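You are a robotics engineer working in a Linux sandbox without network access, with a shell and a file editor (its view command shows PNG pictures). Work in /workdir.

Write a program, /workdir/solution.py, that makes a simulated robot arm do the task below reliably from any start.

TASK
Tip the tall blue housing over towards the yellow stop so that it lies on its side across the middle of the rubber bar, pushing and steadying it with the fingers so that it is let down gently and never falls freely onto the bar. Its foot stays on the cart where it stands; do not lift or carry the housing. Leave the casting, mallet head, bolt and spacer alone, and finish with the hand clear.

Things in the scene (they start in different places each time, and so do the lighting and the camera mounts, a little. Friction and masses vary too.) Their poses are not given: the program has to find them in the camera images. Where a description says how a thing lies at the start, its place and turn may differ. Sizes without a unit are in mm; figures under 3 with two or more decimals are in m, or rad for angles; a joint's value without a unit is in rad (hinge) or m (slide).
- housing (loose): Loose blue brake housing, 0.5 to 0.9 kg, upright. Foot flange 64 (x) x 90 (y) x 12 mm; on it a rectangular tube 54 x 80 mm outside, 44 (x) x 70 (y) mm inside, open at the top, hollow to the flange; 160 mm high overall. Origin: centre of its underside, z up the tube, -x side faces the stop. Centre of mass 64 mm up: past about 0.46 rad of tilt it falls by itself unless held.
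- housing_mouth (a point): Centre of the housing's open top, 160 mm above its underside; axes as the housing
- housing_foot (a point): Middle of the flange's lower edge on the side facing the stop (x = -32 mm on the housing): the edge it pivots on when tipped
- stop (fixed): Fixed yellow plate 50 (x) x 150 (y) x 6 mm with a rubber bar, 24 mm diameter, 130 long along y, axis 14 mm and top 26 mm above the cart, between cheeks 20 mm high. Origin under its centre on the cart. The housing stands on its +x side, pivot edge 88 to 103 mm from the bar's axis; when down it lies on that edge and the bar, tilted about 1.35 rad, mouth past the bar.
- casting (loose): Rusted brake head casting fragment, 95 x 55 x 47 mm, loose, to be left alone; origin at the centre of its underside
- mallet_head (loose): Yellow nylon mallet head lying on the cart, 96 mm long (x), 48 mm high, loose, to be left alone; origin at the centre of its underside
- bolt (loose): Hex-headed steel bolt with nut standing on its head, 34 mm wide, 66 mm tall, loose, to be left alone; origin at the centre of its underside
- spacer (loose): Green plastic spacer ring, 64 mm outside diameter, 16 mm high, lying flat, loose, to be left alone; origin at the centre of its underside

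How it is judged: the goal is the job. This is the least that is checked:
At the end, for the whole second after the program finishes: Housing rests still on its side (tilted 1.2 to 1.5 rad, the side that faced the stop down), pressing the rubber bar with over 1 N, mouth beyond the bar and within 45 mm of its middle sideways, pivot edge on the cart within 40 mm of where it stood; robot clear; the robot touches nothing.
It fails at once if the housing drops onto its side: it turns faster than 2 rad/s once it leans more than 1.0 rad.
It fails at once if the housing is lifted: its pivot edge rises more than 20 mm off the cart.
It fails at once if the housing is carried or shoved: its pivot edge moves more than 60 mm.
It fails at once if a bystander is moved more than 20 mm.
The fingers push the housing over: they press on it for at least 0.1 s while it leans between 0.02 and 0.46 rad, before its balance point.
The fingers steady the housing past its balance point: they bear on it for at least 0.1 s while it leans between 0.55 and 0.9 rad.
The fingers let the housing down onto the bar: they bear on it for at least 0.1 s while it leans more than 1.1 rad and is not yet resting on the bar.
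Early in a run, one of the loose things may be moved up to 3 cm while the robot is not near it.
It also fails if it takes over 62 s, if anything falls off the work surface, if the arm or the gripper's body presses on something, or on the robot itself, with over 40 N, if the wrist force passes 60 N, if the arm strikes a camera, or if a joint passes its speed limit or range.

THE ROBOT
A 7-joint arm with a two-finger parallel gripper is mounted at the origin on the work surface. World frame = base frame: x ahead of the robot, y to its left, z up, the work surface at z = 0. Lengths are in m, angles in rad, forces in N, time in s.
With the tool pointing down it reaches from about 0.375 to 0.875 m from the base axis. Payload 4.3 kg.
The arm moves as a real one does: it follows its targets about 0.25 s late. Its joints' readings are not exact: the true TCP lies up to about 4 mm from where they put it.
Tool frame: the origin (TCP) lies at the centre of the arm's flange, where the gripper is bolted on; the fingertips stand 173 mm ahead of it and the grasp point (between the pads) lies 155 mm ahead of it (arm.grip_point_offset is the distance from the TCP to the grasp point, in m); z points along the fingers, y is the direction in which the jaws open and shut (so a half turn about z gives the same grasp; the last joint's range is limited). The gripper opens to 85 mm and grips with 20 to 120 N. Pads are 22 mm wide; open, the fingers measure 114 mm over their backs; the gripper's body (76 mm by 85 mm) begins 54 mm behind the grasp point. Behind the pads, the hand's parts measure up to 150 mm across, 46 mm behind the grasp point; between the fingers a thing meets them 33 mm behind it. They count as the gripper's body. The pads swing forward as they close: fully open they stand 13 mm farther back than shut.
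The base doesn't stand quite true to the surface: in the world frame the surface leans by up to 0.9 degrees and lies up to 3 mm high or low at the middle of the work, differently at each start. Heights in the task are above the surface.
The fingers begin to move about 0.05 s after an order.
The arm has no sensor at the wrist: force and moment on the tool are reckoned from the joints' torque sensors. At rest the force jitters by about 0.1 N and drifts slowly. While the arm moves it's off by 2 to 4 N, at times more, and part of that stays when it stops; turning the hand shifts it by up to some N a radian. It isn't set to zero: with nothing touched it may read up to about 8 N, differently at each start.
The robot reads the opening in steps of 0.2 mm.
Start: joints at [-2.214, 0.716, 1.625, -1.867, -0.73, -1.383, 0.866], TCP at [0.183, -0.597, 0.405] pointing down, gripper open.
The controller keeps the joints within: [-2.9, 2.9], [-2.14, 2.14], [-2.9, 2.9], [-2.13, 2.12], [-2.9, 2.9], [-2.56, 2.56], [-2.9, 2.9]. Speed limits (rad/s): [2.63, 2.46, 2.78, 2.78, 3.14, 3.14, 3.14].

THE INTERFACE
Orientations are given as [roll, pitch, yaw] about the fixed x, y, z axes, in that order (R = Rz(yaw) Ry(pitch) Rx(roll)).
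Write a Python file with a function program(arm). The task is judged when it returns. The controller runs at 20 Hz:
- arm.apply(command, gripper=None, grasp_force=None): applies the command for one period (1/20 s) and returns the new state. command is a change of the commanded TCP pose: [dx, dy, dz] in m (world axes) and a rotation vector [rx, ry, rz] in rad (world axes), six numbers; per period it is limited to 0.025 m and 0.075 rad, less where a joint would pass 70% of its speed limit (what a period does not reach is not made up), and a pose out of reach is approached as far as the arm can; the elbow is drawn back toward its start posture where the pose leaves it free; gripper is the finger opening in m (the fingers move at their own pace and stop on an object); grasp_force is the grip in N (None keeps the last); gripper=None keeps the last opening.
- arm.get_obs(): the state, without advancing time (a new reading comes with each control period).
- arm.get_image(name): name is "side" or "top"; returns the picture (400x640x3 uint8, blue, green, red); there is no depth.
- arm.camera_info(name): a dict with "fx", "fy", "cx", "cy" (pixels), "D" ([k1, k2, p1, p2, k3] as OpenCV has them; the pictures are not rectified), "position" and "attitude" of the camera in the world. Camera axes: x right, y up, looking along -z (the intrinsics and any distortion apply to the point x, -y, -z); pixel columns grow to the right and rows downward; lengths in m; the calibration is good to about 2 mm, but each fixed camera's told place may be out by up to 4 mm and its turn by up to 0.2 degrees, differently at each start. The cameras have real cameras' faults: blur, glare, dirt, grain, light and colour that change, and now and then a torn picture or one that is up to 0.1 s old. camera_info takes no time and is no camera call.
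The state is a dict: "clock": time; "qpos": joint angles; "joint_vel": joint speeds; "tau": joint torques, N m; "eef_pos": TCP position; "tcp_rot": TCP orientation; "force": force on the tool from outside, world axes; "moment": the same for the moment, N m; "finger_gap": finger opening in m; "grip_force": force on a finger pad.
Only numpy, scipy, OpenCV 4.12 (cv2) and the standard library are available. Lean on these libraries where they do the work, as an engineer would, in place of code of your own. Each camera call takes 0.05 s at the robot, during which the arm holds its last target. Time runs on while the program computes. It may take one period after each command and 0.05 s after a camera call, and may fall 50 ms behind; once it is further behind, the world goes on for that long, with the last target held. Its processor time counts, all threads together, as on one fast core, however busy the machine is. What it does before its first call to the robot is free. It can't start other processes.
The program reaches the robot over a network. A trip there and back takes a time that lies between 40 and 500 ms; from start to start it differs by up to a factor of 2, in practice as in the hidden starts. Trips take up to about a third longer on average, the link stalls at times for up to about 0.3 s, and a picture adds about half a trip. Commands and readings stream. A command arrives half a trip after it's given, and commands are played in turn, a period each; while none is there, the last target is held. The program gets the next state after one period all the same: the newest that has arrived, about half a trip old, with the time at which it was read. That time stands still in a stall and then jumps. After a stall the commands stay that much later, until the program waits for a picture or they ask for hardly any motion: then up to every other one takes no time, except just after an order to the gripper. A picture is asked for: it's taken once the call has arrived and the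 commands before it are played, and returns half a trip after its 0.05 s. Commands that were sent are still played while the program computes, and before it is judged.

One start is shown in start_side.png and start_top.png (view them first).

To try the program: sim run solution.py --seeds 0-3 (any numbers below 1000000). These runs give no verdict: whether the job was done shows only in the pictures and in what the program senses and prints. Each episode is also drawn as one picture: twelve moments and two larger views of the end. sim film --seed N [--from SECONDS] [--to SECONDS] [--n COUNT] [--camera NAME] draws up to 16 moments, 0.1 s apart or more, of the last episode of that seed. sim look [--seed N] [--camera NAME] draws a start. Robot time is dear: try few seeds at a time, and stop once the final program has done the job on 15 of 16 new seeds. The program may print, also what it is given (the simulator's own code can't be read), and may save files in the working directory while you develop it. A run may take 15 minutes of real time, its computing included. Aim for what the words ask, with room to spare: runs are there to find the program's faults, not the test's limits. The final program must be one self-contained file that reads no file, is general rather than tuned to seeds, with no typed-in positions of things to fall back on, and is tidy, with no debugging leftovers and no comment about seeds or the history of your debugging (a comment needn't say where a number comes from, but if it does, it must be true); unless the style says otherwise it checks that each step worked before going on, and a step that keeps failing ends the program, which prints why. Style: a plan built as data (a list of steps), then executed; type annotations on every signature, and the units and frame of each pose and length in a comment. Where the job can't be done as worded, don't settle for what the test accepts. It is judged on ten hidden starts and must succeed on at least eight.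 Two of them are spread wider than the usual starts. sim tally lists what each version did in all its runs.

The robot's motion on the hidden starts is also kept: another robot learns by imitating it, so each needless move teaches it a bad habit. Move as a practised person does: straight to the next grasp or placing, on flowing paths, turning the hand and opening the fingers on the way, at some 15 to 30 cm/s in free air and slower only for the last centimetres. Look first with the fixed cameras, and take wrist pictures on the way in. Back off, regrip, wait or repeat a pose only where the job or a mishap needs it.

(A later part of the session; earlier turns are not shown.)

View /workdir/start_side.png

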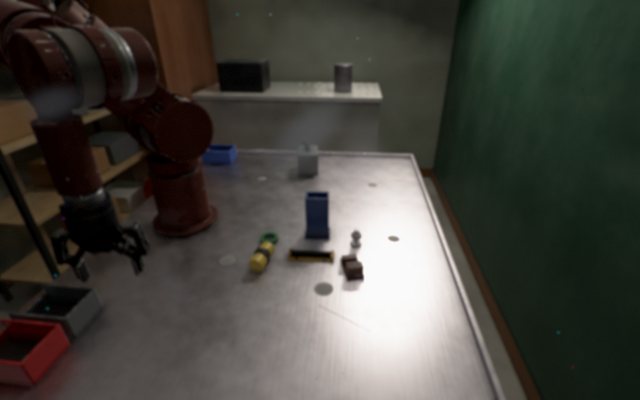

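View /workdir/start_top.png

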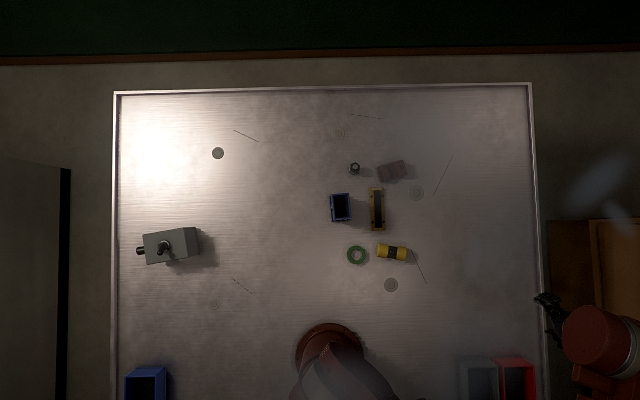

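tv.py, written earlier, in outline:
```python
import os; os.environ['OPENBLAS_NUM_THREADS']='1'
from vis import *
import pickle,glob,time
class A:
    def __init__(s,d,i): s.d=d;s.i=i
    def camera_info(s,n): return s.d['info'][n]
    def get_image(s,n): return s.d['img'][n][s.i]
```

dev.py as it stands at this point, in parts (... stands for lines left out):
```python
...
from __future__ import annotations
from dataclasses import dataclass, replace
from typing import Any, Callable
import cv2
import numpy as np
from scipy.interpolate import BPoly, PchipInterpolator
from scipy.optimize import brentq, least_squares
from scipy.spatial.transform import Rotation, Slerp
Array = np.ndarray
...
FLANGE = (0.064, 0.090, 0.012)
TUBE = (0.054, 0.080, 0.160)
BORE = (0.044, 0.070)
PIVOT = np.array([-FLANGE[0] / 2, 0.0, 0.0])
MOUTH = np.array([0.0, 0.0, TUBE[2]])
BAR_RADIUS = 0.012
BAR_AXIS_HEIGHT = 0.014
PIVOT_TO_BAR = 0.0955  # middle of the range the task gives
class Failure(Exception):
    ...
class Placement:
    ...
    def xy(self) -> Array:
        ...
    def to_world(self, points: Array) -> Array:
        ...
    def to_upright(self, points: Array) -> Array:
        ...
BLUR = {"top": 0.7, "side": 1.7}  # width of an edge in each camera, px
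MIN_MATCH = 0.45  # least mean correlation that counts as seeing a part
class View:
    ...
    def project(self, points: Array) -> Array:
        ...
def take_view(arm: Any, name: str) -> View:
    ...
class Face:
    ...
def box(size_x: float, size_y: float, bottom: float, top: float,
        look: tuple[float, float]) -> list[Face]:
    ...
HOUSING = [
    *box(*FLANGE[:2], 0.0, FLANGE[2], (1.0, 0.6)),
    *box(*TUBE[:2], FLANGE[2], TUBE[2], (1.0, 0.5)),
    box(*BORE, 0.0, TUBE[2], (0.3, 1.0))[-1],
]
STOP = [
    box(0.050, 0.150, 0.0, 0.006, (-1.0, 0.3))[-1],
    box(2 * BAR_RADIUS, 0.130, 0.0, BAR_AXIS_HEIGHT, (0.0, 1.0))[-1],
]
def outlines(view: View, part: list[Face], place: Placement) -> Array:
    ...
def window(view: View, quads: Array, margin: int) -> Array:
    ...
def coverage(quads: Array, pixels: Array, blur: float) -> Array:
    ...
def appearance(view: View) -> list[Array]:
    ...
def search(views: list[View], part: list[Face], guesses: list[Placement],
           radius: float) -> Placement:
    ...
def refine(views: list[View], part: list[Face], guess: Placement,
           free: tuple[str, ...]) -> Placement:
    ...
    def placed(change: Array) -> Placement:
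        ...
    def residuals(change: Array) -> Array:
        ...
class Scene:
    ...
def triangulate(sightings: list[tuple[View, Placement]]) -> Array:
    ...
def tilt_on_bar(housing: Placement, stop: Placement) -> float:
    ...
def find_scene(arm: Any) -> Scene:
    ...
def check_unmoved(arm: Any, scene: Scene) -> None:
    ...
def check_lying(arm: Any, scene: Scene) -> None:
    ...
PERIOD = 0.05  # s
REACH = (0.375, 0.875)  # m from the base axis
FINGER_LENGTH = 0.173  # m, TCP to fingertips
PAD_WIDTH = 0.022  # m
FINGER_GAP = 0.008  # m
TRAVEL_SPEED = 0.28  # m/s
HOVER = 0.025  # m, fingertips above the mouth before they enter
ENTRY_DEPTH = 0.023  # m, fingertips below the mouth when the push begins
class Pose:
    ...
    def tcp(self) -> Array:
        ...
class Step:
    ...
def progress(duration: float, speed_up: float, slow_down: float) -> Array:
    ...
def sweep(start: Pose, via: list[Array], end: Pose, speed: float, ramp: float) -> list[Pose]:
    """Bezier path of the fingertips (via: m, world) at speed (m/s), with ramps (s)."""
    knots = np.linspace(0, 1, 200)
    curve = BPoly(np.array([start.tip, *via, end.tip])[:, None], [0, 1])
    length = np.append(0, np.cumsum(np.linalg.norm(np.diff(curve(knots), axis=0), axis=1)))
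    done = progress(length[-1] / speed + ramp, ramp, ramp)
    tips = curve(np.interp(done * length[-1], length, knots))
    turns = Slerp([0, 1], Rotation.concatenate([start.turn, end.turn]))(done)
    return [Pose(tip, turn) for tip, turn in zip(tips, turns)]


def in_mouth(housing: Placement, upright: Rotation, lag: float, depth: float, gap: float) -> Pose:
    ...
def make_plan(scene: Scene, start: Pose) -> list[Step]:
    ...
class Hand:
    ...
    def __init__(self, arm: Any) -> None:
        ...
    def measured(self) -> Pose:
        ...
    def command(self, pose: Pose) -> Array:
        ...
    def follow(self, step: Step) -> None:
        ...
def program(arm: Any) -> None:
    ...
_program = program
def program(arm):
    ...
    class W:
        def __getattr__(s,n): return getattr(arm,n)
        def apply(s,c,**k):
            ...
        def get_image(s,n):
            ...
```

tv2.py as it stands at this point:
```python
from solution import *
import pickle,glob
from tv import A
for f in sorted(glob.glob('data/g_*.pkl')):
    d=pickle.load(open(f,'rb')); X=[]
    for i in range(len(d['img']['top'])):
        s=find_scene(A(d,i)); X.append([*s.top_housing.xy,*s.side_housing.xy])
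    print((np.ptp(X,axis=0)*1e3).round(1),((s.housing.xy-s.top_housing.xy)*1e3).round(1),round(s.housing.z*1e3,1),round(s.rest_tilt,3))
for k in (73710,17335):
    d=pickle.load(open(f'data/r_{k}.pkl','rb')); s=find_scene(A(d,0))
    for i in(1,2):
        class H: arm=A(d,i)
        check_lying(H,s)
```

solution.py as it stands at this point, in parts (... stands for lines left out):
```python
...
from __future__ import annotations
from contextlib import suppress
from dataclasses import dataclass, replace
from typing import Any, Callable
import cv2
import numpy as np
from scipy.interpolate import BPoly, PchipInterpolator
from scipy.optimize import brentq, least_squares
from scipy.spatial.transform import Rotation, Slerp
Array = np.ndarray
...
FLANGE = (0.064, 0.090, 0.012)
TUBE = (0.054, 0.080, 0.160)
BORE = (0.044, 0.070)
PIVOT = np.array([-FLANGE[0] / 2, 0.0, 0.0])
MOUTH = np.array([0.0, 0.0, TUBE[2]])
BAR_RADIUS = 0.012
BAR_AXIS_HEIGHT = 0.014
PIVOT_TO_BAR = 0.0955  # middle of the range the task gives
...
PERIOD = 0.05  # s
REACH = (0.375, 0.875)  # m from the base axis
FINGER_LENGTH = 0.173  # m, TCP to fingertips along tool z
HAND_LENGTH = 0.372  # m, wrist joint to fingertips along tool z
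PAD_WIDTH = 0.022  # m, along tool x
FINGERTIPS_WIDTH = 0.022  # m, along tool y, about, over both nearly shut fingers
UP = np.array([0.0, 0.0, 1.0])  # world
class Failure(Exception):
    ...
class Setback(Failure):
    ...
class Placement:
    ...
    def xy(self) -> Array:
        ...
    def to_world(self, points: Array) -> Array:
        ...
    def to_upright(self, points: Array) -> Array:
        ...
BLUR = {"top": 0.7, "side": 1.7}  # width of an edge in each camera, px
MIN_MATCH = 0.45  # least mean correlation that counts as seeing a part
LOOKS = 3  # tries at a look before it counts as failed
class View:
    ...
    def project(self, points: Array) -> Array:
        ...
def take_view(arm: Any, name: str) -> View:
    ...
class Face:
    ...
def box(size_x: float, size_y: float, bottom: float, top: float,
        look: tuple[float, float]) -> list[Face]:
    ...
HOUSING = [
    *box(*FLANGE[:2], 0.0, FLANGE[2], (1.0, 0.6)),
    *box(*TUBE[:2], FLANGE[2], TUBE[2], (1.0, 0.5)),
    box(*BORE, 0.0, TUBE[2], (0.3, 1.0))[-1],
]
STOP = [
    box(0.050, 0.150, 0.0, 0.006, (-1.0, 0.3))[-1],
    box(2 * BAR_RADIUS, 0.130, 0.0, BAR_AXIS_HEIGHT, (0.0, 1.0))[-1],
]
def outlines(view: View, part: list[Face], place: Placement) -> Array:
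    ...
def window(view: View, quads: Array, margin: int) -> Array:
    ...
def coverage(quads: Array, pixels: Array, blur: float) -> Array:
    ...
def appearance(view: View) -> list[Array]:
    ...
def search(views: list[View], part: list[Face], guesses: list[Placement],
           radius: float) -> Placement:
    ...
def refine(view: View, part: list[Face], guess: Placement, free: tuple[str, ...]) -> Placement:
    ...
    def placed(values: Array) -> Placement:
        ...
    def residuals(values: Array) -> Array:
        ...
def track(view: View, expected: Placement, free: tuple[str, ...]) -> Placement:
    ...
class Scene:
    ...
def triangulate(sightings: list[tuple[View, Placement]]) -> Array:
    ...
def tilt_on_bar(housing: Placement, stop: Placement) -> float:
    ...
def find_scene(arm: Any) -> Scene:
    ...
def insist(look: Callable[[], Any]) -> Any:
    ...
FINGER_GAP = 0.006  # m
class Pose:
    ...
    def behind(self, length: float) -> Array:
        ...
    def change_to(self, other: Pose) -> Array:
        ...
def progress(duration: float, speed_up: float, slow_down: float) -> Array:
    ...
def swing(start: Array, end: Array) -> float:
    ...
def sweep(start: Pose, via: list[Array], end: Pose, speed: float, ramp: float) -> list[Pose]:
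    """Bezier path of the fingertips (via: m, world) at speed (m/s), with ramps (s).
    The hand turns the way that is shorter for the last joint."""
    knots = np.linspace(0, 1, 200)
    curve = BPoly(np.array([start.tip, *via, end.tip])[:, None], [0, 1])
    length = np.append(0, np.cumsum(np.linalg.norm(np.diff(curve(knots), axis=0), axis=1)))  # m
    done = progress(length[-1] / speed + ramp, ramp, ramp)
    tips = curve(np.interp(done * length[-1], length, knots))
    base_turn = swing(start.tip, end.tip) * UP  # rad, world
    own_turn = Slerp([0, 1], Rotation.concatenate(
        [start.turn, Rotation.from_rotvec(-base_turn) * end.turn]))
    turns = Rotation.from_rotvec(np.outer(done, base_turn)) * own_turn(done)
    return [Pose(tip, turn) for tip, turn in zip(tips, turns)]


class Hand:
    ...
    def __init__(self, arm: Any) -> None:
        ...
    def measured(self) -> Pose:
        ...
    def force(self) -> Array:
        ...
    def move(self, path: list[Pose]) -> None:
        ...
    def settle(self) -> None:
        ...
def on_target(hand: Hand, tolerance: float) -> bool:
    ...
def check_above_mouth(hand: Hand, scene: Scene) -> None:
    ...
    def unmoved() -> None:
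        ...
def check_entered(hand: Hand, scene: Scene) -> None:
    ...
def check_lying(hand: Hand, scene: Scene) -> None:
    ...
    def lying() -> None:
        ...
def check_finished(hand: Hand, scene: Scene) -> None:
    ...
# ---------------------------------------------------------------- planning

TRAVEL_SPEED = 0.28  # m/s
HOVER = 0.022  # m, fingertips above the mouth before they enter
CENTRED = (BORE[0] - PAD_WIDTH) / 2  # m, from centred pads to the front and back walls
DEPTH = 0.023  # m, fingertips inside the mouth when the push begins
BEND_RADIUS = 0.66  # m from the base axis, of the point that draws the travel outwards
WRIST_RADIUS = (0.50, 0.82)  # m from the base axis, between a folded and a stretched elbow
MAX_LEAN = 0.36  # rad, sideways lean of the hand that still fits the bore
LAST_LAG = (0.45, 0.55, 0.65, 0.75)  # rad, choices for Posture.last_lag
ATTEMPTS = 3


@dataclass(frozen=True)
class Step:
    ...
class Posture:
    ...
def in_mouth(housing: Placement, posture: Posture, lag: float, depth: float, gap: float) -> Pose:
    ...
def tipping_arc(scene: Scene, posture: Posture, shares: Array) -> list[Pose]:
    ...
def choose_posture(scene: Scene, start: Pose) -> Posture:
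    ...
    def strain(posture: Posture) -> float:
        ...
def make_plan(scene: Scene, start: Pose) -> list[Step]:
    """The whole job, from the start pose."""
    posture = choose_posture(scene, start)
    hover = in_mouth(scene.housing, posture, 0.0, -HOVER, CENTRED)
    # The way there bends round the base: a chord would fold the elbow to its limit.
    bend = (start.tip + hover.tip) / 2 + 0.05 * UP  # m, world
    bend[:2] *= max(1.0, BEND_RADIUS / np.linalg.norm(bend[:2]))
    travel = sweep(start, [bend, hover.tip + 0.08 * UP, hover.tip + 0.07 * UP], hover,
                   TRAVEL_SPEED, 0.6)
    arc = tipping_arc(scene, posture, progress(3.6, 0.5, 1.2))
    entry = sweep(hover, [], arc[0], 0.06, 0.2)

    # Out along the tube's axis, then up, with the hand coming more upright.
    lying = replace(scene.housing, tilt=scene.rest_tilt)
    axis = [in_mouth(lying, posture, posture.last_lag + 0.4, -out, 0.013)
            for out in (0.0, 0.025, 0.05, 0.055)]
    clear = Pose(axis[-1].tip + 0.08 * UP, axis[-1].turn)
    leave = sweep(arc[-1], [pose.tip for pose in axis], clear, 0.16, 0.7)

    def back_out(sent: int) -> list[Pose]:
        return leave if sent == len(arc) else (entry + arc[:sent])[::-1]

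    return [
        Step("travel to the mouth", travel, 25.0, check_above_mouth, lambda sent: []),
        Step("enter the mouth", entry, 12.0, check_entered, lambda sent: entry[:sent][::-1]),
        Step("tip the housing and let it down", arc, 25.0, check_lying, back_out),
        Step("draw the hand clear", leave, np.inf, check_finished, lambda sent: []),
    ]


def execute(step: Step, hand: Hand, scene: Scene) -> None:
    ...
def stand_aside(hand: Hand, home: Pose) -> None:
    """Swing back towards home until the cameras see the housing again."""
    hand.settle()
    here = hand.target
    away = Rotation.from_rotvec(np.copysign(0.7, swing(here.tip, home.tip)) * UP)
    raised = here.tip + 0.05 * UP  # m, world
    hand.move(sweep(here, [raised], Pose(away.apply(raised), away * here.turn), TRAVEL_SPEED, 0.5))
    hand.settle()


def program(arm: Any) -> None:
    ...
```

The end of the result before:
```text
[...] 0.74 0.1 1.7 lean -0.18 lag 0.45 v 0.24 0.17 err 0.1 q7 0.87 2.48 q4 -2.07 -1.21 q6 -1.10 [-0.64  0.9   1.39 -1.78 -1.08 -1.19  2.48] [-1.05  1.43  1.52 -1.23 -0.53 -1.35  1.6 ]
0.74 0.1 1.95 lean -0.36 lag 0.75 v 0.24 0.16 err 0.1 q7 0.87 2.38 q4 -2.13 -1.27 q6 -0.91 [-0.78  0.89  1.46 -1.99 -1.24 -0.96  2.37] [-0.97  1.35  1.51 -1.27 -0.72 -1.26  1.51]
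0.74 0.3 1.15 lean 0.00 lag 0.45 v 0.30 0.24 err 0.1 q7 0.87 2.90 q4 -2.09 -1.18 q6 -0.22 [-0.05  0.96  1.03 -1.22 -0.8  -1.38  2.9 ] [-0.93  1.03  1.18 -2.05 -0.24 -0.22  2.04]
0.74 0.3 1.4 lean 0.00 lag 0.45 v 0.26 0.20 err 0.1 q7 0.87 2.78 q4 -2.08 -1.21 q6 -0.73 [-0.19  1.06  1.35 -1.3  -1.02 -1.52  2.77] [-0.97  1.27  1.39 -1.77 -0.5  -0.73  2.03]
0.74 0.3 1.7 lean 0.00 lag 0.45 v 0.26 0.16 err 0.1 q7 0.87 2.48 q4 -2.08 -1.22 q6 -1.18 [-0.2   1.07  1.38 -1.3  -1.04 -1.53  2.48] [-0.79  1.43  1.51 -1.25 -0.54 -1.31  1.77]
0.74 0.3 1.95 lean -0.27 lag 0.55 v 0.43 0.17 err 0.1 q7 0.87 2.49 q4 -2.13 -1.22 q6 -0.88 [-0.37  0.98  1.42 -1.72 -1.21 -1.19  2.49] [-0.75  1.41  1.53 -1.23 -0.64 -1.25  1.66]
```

```bash
cd /workdir; python3 - <<'E'
s=open('solution.py').read()
a=s.index('def swing'); b=s.index('def sweep'); s=s[:a]+s[b:]
s=s.replace('''with ramps (s).
    The hand turns the way that is shorter for the last joint."""''','''with ramps (s)."""''')
a=s.index('    base_turn ='); b=s.index('    return [Pose(tip, turn) for')
s=s[:a]+'    turns = Slerp([0, 1], Rotation.concatenate([start.turn, end.turn]))(done)\n'+s[b:]
s=s.replace("np.copysign(0.7, swing(here.tip, home.tip))","np.copysign(0.7, np.cross(here.tip, home.tip)[2])").replace("away * here.turn","here.turn").replace("(0.50, 0.82)","(0.55, 0.83)")
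open('solution.py','w').write(s)
E
python3 emu.py | awk '$9>0.5||$10>0.6||$12>1' | cut -c1-110; cat solution.py wrap.txt > dev.py
sed -i 's/^    posture = choose_posture(scene, start)/&; print(scene.housing.xy.round(3), round(scene.housing.yaw,2), round(posture.lean,2), posture.last_lag)/' dev.py
sim run dev.py --seeds 1,3,9
```

```text
0.4 -0.1 1.7 lean 0.36 lag 0.45 v 0.62 0.18 err 0.1 q7 0.87 1.95 q4 -2.13 -1.35 q6 -1.16 [-0.81  0.49  1.   -2
0.4 -0.1 1.95 lean 0.36 lag 0.45 v 0.53 0.21 err 0.1 q7 0.87 1.75 q4 -2.13 -1.16 q6 -1.11 [-0.63  0.45  0.82 -
0.4 0.1 1.15 lean 0.36 lag 0.45 v 0.54 0.33 err 0.1 q7 0.87 2.62 q4 -2.13 -1.87 q6 -0.88 [-0.57  0.46  1.03 -2
seed 1: ran (12.57 s, 0.18 s of it while the program computed)
  peaks (forces smoothed over 0.04 s; joint_speed as a share of its limit): {'wrist_N': 8.17, 'joint_speed': 0.31}
  printed:
    [0.44 0.27] 1.83 0.18 0.45
    Housing down: tilt 1.36 rad, foot moved 12 mm, mouth 54 mm past the bar and 5 mm aside.
    Housing down: tilt 1.36 rad, foot moved 11 mm, mouth 54 mm past the bar and 6 mm aside.
    log 12774
seed 3: ran (11.82 s, 0.18 s of it while the program computed)
  peaks (forces smoothed over 0.04 s; joint_speed as a share of its limit): {'wrist_N': 3.87, 'joint_speed': 0.25}
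  printed:
    [0.445 0.043] 1.56 0.36 0.45
    Housing down: tilt 1.29 rad, foot moved 3 mm, mouth 59 mm past the bar and 4 mm aside.
    Housing down: tilt 1.30 rad, foot moved 2 mm, mouth 59 mm past the bar and 4 mm aside.
    log 93474
seed 9: ran (11.78 s, 0.19 s of it while the program computed)
  peaks (forces smoothed over 0.04 s; joint_speed as a share of its limit): {'wrist_N': 3.12, 'joint_speed': 0.25}
  printed:
    [ 0.652 -0.067] 1.8 -0.27 0.55
    Housing down: tilt 1.37 rad, foot moved 1 mm, mouth 52 mm past the bar and 1 mm aside.
    Housing down: tilt 1.37 rad, foot moved 1 mm, mouth 52 mm past the bar and 2 mm aside.
    log 63868
seed 1 drawn, picture: /workdir/pics/film_20_1.png
seed 3 drawn, picture: /workdir/pics/film_20_3.png
seed 9 drawn, picture: /workdir/pics/film_20_9.png
3 run
```

```bash
cd /workdir; cat > an.py <<'E'
# plot force and tracking against the planned tilt
import pickle,sys
from solution import *
from tv import A
rows=[]
for k in sys.argv[1:]:
    L=pickle.load(open(f'data/r_{k}.pkl','rb')); sc=find_scene(A(L,0))
    def P(o):
        t=Rotation.from_euler('xyz',o['tcp_rot']); return Pose(o['eef_pos']+t.apply([0,0,.173]),t)
    st=P(L['o0']); po=choose_posture(sc,st); pl=make_plan(sc,st)
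    sh=np.linspace(0,1,500); arc=np.array([p.tip for p in tipping_arc(sc,po,sh)])
    n0=len(pl[0].path)+len(pl[1].path); O=L['obs'][n0:]
    tip=np.array([P(o).tip for o in O]); D=np.linalg.norm(tip[:,None]-arc,axis=2); th=sh[D.argmin(1)]*sc.rest_tilt
    Rz=Rotation.from_euler('z',-sc.housing.yaw)
    F=Rz.apply([o['force']-O[8]['force'] for o in O]); E=Rz.apply(tip-arc[D.argmin(1)])*1e3
    m=(th>.05)&(np.arange(len(O))<len(pl[2].path)+4); Q=np.array([o['qpos'] for o in L['obs']])
    print(k,'lean %.2f'%po.lean,'track',abs(E[m]).max(0).round(1),'q4 %.3f q7 %.3f'%(Q[:,3].min(),Q[:,6].max()),'n',len(L['obs'])-sum(len(s.path) for s in pl),len(L['img']['side']),'shift',((track(take_view(A(L,-1),'side'),sc.side_housing,('x','y')).xy-sc.side_housing.xy)*1e3).round(1))
    im=np.full((300,480,3),255,np.uint8); cv2.line(im,(0,150),(480,150),(180,180,180))
    for v in(-5,5): cv2.line(im,(0,150+15*v),(480,150+15*v),(220,220,220))
    x=np.arange(len(O))*4.5
    for t in(.02,.46,.9,1.1,1.3): xx=int(x[np.argmax(th>t)]); cv2.line(im,(xx,0),(xx,300),(200,200,200)); cv2.putText(im,str(t),(xx,295),0,.4,(0,0,0))
    for j,c in enumerate([(0,0,255),(0,160,0),(255,0,0)]): cv2.polylines(im,[np.int32(np.c_[x,150-15*F[:,j]])],False,c)
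    cv2.putText(im,k,(5,15),0,.5,(0,0,0))
    v=take_view(A(L,-2),'top'); c=v.project(sc.housing.to_world(np.array([-.14,0,.05]))).astype(int)
    rows.append(np.hstack([im,cv2.resize(L['img']['top'][-2][c[1]-40:c[1]+40,c[0]-60:c[0]+60],(450,300),interpolation=2)]))
if len(rows)%2: rows.append(rows[0]*0)
cv2.imwrite('m.png',np.vstack([np.hstack(rows[i:i+2]) for i in range(0,len(rows),2)]))
E
python3 an.py 12774 93474 63868; sim film --seed 1 --from 5.8 --to 10.3 --n 16 --camera top; sim tally
```

View /workdir/m.png

```text
12774 lean 0.18 track [1.4 5.5 2.6] q4 -2.123 q7 2.594 n 0 2 shift [-0.4 -0.6]
93474 lean 0.36 track [0.6 5.6 2.2] q4 -2.092 q7 2.448 n 0 2 shift [ 0.7 -2.1]
63868 lean -0.27 track [3.8 4.7 2.2] q4 -2.116 q7 2.148 n 0 2 shift [ 0.1 -0.1]
picture: /workdir/pics/part_1_1.png
version 1, grab.py: 8 runs, on seeds 0-7; peak wrist force 0 N, highest fall 0 mm
version 2, idle.py: 6 runs, on seeds 8-13; peak wrist force 0 N, highest fall 0 mm
version 3, dev.py: 3 runs, on seeds 1-2,4; peak wrist force 42 N, highest fall 0 mm
version 4, dev.py: 3 runs, on seeds 1,3,9; peak wrist force 8 N, highest fall 0 mm
The program as it stands hasn't run.
```

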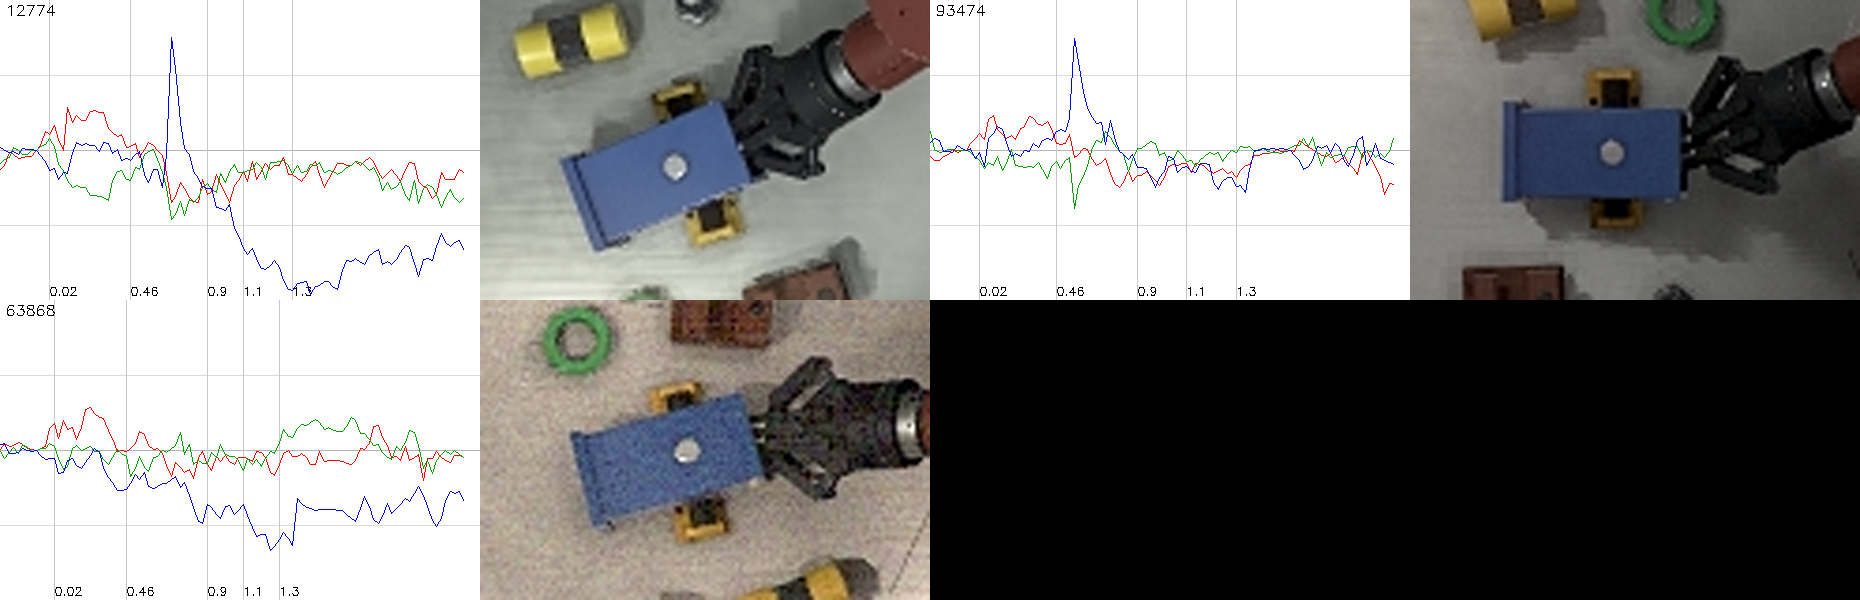

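```bash
cd /workdir; cat > an2.py <<'E'
import pickle,sys
from solution import *
from tv import A
np.set_printoptions(precision=2,suppress=True,linewidth=200)
for k in sys.argv[1:]:
    L=pickle.load(open(f'data/r_{k}.pkl','rb')); sc=find_scene(A(L,0))
    now=track(take_view(A(L,-1),'top'),replace(sc.top_housing,tilt=sc.rest_tilt),('x','y','yaw','tilt'))
    print(k,'slip',(sc.top_housing.to_upright(now.to_world(PIVOT))-PIVOT)*1e3,'dyaw %.3f'%(now.yaw-sc.top_housing.yaw))
    def P(o):
        t=Rotation.from_euler('xyz',o['tcp_rot']); return Pose(o['eef_pos']+t.apply([0,0,.173]),t)
    st=P(L['o0']); po=choose_posture(sc,st); pl=make_plan(sc,st)
    sh=np.linspace(0,1,500); AR=tipping_arc(sc,po,sh); arc=np.array([p.tip for p in AR])
    n0=len(pl[0].path)+len(pl[1].path); O=L['obs'][n0:]; Rz=Rotation.from_euler('z',-sc.housing.yaw)
    for o in O[4:76:2]:
        p=P(o); i=np.linalg.norm(arc-p.tip,axis=1).argmin()
        print('%.2f th %.2f'%(o['clock'],sh[i]*sc.rest_tilt),Rz.apply(p.tip-arc[i])*1e3,Rz.apply((p.turn*AR[i].turn.inv()).as_rotvec()),Rz.apply(o['force']-O[6]['force']),o['qpos'])
E
python3 an2.py 12774 93474
```

View /workdir/pics/part_1_1.png

```text
12774 slip [ 1.97 10.48  0.  ] dyaw 0.100
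6.03 th 0.00 [0.1  0.54 1.63] [0. 0. 0.] [-0.14  0.25 -0.35] [-0.31  0.62  1.32 -2.05 -0.53 -1.13  2.59]
6.12 th 0.00 [0.23 0.22 1.03] [0. 0. 0.] [0. 0. 0.] [-0.31  0.62  1.32 -2.05 -0.53 -1.13  2.59]
6.22 th 0.00 [-0.16  0.33  0.81] [ 0. -0.  0.] [ 0.43  0.29 -0.05] [-0.31  0.62  1.32 -2.05 -0.53 -1.13  2.59]
6.33 th 0.01 [0.14 0.73 0.06] [ 0.   -0.    0.01] [ 1.69  0.67 -0.85] [-0.31  0.62  1.32 -2.06 -0.53 -1.13  2.59]
6.42 th 0.05 [-0.15  0.39 -0.51] [ 0.   -0.    0.01] [ 2.09  0.49 -1.27] [-0.32  0.62  1.32 -2.06 -0.53 -1.12  2.58]
6.53 th 0.10 [ 0.17 -0.53 -0.36] [-0.  0.  0.] [ 0.42 -1.09 -1.57] [-0.34  0.61  1.31 -2.06 -0.53 -1.12  2.56]
6.62 th 0.15 [-0.07 -1.22  0.2 ] [-0.  0.  0.] [ 2.28 -2.2  -0.29] [-0.35  0.61  1.31 -2.07 -0.53 -1.12  2.55]
6.72 th 0.20 [-0.2  -0.97  0.49] [-0.  0. -0.] [ 2.38 -2.2   0.27] [-0.36  0.61  1.31 -2.07 -0.53 -1.12  2.54]
6.83 th 0.25 [-0.08  0.24  0.37] [ 0.  0. -0.] [ 3.   -2.77  0.23] [-0.37  0.61  1.3  -2.08 -0.53 -1.12  2.53]
6.92 th 0.29 [-0.04  1.15 -0.01] [ 0. -0. -0.] [ 2.93 -2.79 -0.16] [-0.37  0.6   1.3  -2.08 -0.54 -1.12  2.53]
7.02 th 0.33 [ 0.07  0.56 -0.17] [ 0.   -0.01  0.  ] [ 1.9  -3.07  0.41] [-0.38  0.6   1.29 -2.08 -0.54 -1.11  2.52]
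7.12 th 0.39 [ 0.18 -0.78  0.  ] [-0.   -0.01  0.01] [ 1.33 -1.15 -0.01] [-0.4   0.6   1.29 -2.09 -0.54 -1.1   2.49]
7.22 th 0.44 [-0.03 -1.23  0.23] [-0.   -0.01  0.01] [ 0.61 -1.67 -0.63] [-0.42  0.6   1.29 -2.09 -0.53 -1.08  2.46]
7.33 th 0.49 [-0.01 -0.95  0.46] [-0.  0.  0.] [ 0.87 -0.88 -0.35] [-0.45  0.6   1.28 -2.1  -0.51 -1.06  2.42]
7.42 th 0.55 [-0.25 -1.11  1.01] [-0.    0.01  0.  ] [ 0.48  0.02 -1.67] [-0.48  0.6   1.28 -2.1  -0.49 -1.04  2.38]
7.53 th 0.61 [-0.67 -1.17  2.  ] [-0.    0.03  0.  ] [ 0.71  0.3  -1.36] [-0.52  0.6   1.29 -2.11 -0.47 -1.02  2.33]
7.62 th 0.67 [-1.27 -0.94  2.48] [-0.    0.04 -0.  ] [ 0.05 -1.21 -2.57] [-0.56  0.61  1.29 -2.11 -0.45 -1.    2.27]
7.72 th 0.72 [-1.19 -0.8   2.64] [-0.    0.05 -0.  ] [-3.09 -4.37  7.44] [-0.61  0.63  1.3  -2.11 -0.43 -0.99  2.22]
7.83 th 0.77 [-1.28  0.05  2.29] [-0.    0.05 -0.  ] [-1.76 -3.16  1.76] [-0.65  0.65  1.31 -2.11 -0.41 -0.98  2.17]
7.92 th 0.82 [-1.16  2.47  1.58] [0.   0.05 0.  ] [-2.72 -3.01 -0.32] [-0.7   0.68  1.33 -2.11 -0.4  -0.97  2.12]
8.03 th 0.87 [-0.69  5.25  1.04] [0.01 0.06 0.  ] [-3.08 -2.88 -1.93] [-0.74  0.71  1.34 -2.11 -0.38 -0.97  2.08]
8.12 th 0.92 [-0.6   5.02  0.71] [0.01 0.05 0.  ] [-2.54 -1.95 -2.6 ] [-0.78  0.75  1.35 -2.1  -0.37 -0.97  2.03]
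8.22 th 0.96 [-0.26  2.94  0.52] [0.   0.04 0.  ] [-1.22 -2.54 -3.88] [-0.81  0.79  1.35 -2.09 -0.36 -0.97  1.99]
8.32 th 1.01 [-0.51  2.87  0.4 ] [0.   0.04 0.  ] [-2.45 -1.89 -4.1 ] [-0.85  0.83  1.36 -2.07 -0.35 -0.98  1.94]
8.43 th 1.06 [-0.51  3.18  0.41] [0.   0.04 0.  ] [-1.97 -0.71 -5.27] [-0.88  0.87  1.36 -2.06 -0.34 -1.    1.9 ]
8.53 th 1.11 [-0.39  3.25  0.45] [0.   0.04 0.  ] [-1.   -1.24 -6.64] [-0.9   0.92  1.37 -2.04 -0.34 -1.01  1.86]
8.62 th 1.15 [-0.41  3.29  0.35] [0.   0.04 0.  ] [-0.36 -1.   -6.59] [-0.93  0.97  1.37 -2.02 -0.33 -1.03  1.82]
8.72 th 1.20 [-0.29  3.11  0.36] [ 0.    0.04 -0.  ] [-1.02 -0.85 -7.98] [-0.95  1.01  1.37 -2.   -0.33 -1.05  1.79]
8.82 th 1.23 [-0.34  2.76  0.07] [ 0.    0.03 -0.  ] [-0.85 -0.53 -7.74] [-0.97  1.05  1.37 -1.98 -0.32 -1.07  1.75]
8.93 th 1.26 [-0.24  2.39 -0.02] [-0.    0.03 -0.  ] [-0.58 -0.48 -7.9 ] [-0.99  1.09  1.37 -1.96 -0.32 -1.09  1.73]
9.03 th 1.29 [-0.09  2.17  0.06] [-0.    0.03 -0.  ] [-1.22 -0.73 -9.35] [-1.    1.13  1.37 -1.94 -0.32 -1.11  1.7 ]
9.12 th 1.32 [-0.09  2.27  0.19] [ 0.    0.02 -0.  ] [-1.5  -0.71 -8.93] [-1.01  1.16  1.37 -1.93 -0.32 -1.12  1.69]
9.22 th 1.33 [-0.38  2.04  0.19] [ 0.    0.02 -0.  ] [-1.19 -1.12 -8.79] [-1.01  1.18  1.37 -1.91 -0.32 -1.14  1.68]
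9.32 th 1.34 [-0.38  0.92  0.15] [ 0.    0.01 -0.  ] [-0.35 -0.75 -9.17] [-1.02  1.19  1.37 -1.9  -0.32 -1.15  1.67]
9.56 th 1.33 [ 0.25  0.39 -0.03] [ 0.   -0.01  0.  ] [-2.07 -1.19 -8.83] [-1.03  1.21  1.38 -1.89 -0.32 -1.16  1.66]
9.66 th 1.34 [0.16 0.37 0.12] [ 0.   -0.01  0.  ] [-0.95 -1.12 -9.2 ] [-1.03  1.22  1.38 -1.89 -0.32 -1.16  1.66]
93474 slip [-2.24 -0.01  0.  ] dyaw 0.031
5.22 th 0.00 [0.22 0.51 1.76] [0. 0. 0.] [-0.17  0.08 -0.41] [-0.79  0.67  1.39 -2.08 -0.46 -1.29  2.45]
5.32 th 0.00 [0.21 0.15 1.11] [0. 0. 0.] [0. 0. 0.] [-0.79  0.67  1.39 -2.08 -0.46 -1.29  2.45]
5.42 th 0.00 [-0.04 -0.12  0.95] [0. 0. 0.] [ 0.15  0.06 -0.32] [-0.79  0.67  1.39 -2.08 -0.46 -1.29  2.45]
5.52 th 0.02 [0.23 0.05 0.46] [ 0. -0.  0.] [ 0.9  -0.46 -0.89] [-0.79  0.67  1.39 -2.08 -0.46 -1.29  2.44]
5.62 th 0.05 [-0.11  0.09 -0.31] [ 0. -0.  0.] [ 0.86 -1.16 -1.4 ] [-0.8   0.67  1.39 -2.08 -0.46 -1.29  2.43]
5.72 th 0.09 [-0.07 -0.2  -0.69] [ 0. -0.  0.] [ 2.44 -0.97  0.79] [-0.82  0.67  1.38 -2.08 -0.46 -1.29  2.42]
5.82 th 0.14 [ 0.01 -0.64 -0.57] [-0. -0. -0.] [ 1.16 -1.33  1.07] [-0.83  0.67  1.38 -2.09 -0.47 -1.29  2.41]
5.92 th 0.19 [ 0.12 -1.08 -0.37] [-0. -0. -0.] [ 1.11  0.12 -0.78] [-0.84  0.67  1.38 -2.09 -0.47 -1.29  2.4 ]
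6.02 th 0.24 [-0.17 -0.8  -0.08] [-0.  0. -0.] [ 1.56 -1.02 -0.73] [-0.85  0.67  1.37 -2.09 -0.48 -1.29  2.39]
6.12 th 0.29 [ 0.1  -0.72  0.33] [-0. -0. -0.] [ 2.4  -1.03 -0.39] [-0.85  0.67  1.37 -2.09 -0.49 -1.29  2.38]
6.22 th 0.34 [-0.21 -0.67  0.9 ] [-0. -0.  0.] [ 1.87 -0.74 -0.12] [-0.86  0.67  1.36 -2.09 -0.49 -1.29  2.37]
6.32 th 0.39 [-0.6   0.06  1.84] [-0. -0.  0.] [ 2.02 -1.83  0.47] [-0.88  0.67  1.36 -2.09 -0.49 -1.29  2.35]
6.42 th 0.46 [-0.35  1.02  2.05] [0.   0.02 0.  ] [ 0.57 -0.7   0.88] [-0.9   0.68  1.36 -2.09 -0.49 -1.29  2.33]
6.52 th 0.52 [-0.2   1.28  0.99] [0.   0.03 0.  ] [ 0.61 -0.64  0.93] [-0.93  0.69  1.36 -2.09 -0.49 -1.28  2.3 ]
6.62 th 0.57 [-0.11  3.52  0.46] [0.01 0.03 0.  ] [-0.38 -3.83  7.1 ] [-0.97  0.7   1.37 -2.09 -0.48 -1.28  2.26]
6.72 th 0.62 [-0.03  5.26  0.31] [0.01 0.04 0.01] [ 0.27 -1.7   3.58] [-1.    0.71  1.38 -2.09 -0.48 -1.28  2.22]
6.82 th 0.67 [-0.07  5.57  0.52] [0.01 0.05 0.01] [-0.45  0.22  1.86] [-1.04  0.73  1.39 -2.08 -0.47 -1.28  2.18]
6.92 th 0.72 [-0.14  4.99  0.47] [0.01 0.05 0.01] [-0.68  0.58  1.51] [-1.07  0.76  1.39 -2.07 -0.46 -1.28  2.13]
7.02 th 0.76 [ 0.08  3.79 -0.16] [0.   0.04 0.  ] [-1.45  0.87  1.67] [-1.11  0.78  1.4  -2.06 -0.45 -1.28  2.09]
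7.12 th 0.81 [ 0.14  3.44 -0.45] [0.   0.04 0.  ] [-2.38 -0.02 -0.45] [-1.14  0.81  1.4  -2.04 -0.44 -1.28  2.04]
7.22 th 0.86 [ 0.31  3.82 -0.15] [0.   0.04 0.  ] [-1.22 -1.35 -0.94] [-1.17  0.85  1.41 -2.03 -0.43 -1.29  2.  ]
7.32 th 0.90 [ 0.1   3.83 -0.29] [0.   0.04 0.  ] [-1.52  0.17 -1.52] [-1.2   0.88  1.41 -2.01 -0.43 -1.3   1.96]
7.42 th 0.95 [ 0.2   3.8  -0.16] [0.   0.03 0.  ] [-1.32  0.4  -1.55] [-1.22  0.92  1.41 -1.99 -0.42 -1.32  1.92]
7.52 th 0.99 [ 0.14  3.52 -0.27] [0.   0.03 0.  ] [-1.86  0.49 -2.85] [-1.25  0.95  1.41 -1.97 -0.42 -1.34  1.88]
7.62 th 1.03 [ 0.29  2.93 -0.52] [0.   0.02 0.  ] [-1.71 -0.08 -1.74] [-1.26  0.99  1.41 -1.95 -0.41 -1.35  1.85]
7.72 th 1.06 [ 0.27  2.74 -0.04] [0.   0.02 0.01] [-0.82 -0.57 -0.9 ] [-1.28  1.02  1.41 -1.93 -0.41 -1.37  1.82]
7.82 th 1.09 [-0.15  2.06  0.04] [-0.    0.01  0.01] [-0.76 -0.33 -1.48] [-1.29  1.05  1.41 -1.9  -0.41 -1.39  1.78]
7.92 th 1.14 [-0.06  1.47  0.02] [-0.    0.01  0.01] [-1.34 -0.62 -1.77] [-1.31  1.09  1.41 -1.88 -0.4  -1.41  1.75]
8.02 th 1.18 [ 0.26  1.46 -0.04] [-0.    0.01  0.  ] [-0.8  -0.57 -1.24] [-1.32  1.13  1.4  -1.85 -0.4  -1.44  1.72]
8.12 th 1.22 [ 0.44  1.49 -0.18] [-0.    0.01  0.  ] [-1.26 -0.09 -1.28] [-1.33  1.17  1.4  -1.82 -0.4  -1.46  1.69]
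8.22 th 1.25 [ 0.42  1.39 -0.41] [-0.    0.01  0.  ] [-1.25 -0.1  -2.95] [-1.34  1.2   1.4  -1.8  -0.39 -1.48  1.67]
8.32 th 1.28 [ 0.43  1.24 -0.2 ] [-0.    0.01  0.  ] [-1.43 -0.21 -2.19] [-1.35  1.23  1.4  -1.77 -0.39 -1.5   1.65]
8.42 th 1.30 [ 0.08  0.52 -0.08] [-0.  0.  0.] [-1.67 -0.09 -2.75] [-1.35  1.25  1.39 -1.75 -0.39 -1.52  1.63]
8.52 th 1.32 [-0.08 -0.15  0.15] [-0.  0.  0.] [-0.86  0.21 -3.18] [-1.35  1.26  1.39 -1.74 -0.39 -1.53  1.62]
8.82 th 1.33 [-0.25 -0.08  0.25] [-0. -0.  0.] [-0.25 -0.   -0.35] [-1.35  1.28  1.39 -1.72 -0.38 -1.54  1.61]
8.92 th 1.33 [-0.47 -0.05  0.08] [-0. -0.  0.] [-0.08  0.17 -0.23] [-1.35  1.28  1.39 -1.72 -0.38 -1.55  1.61]
```

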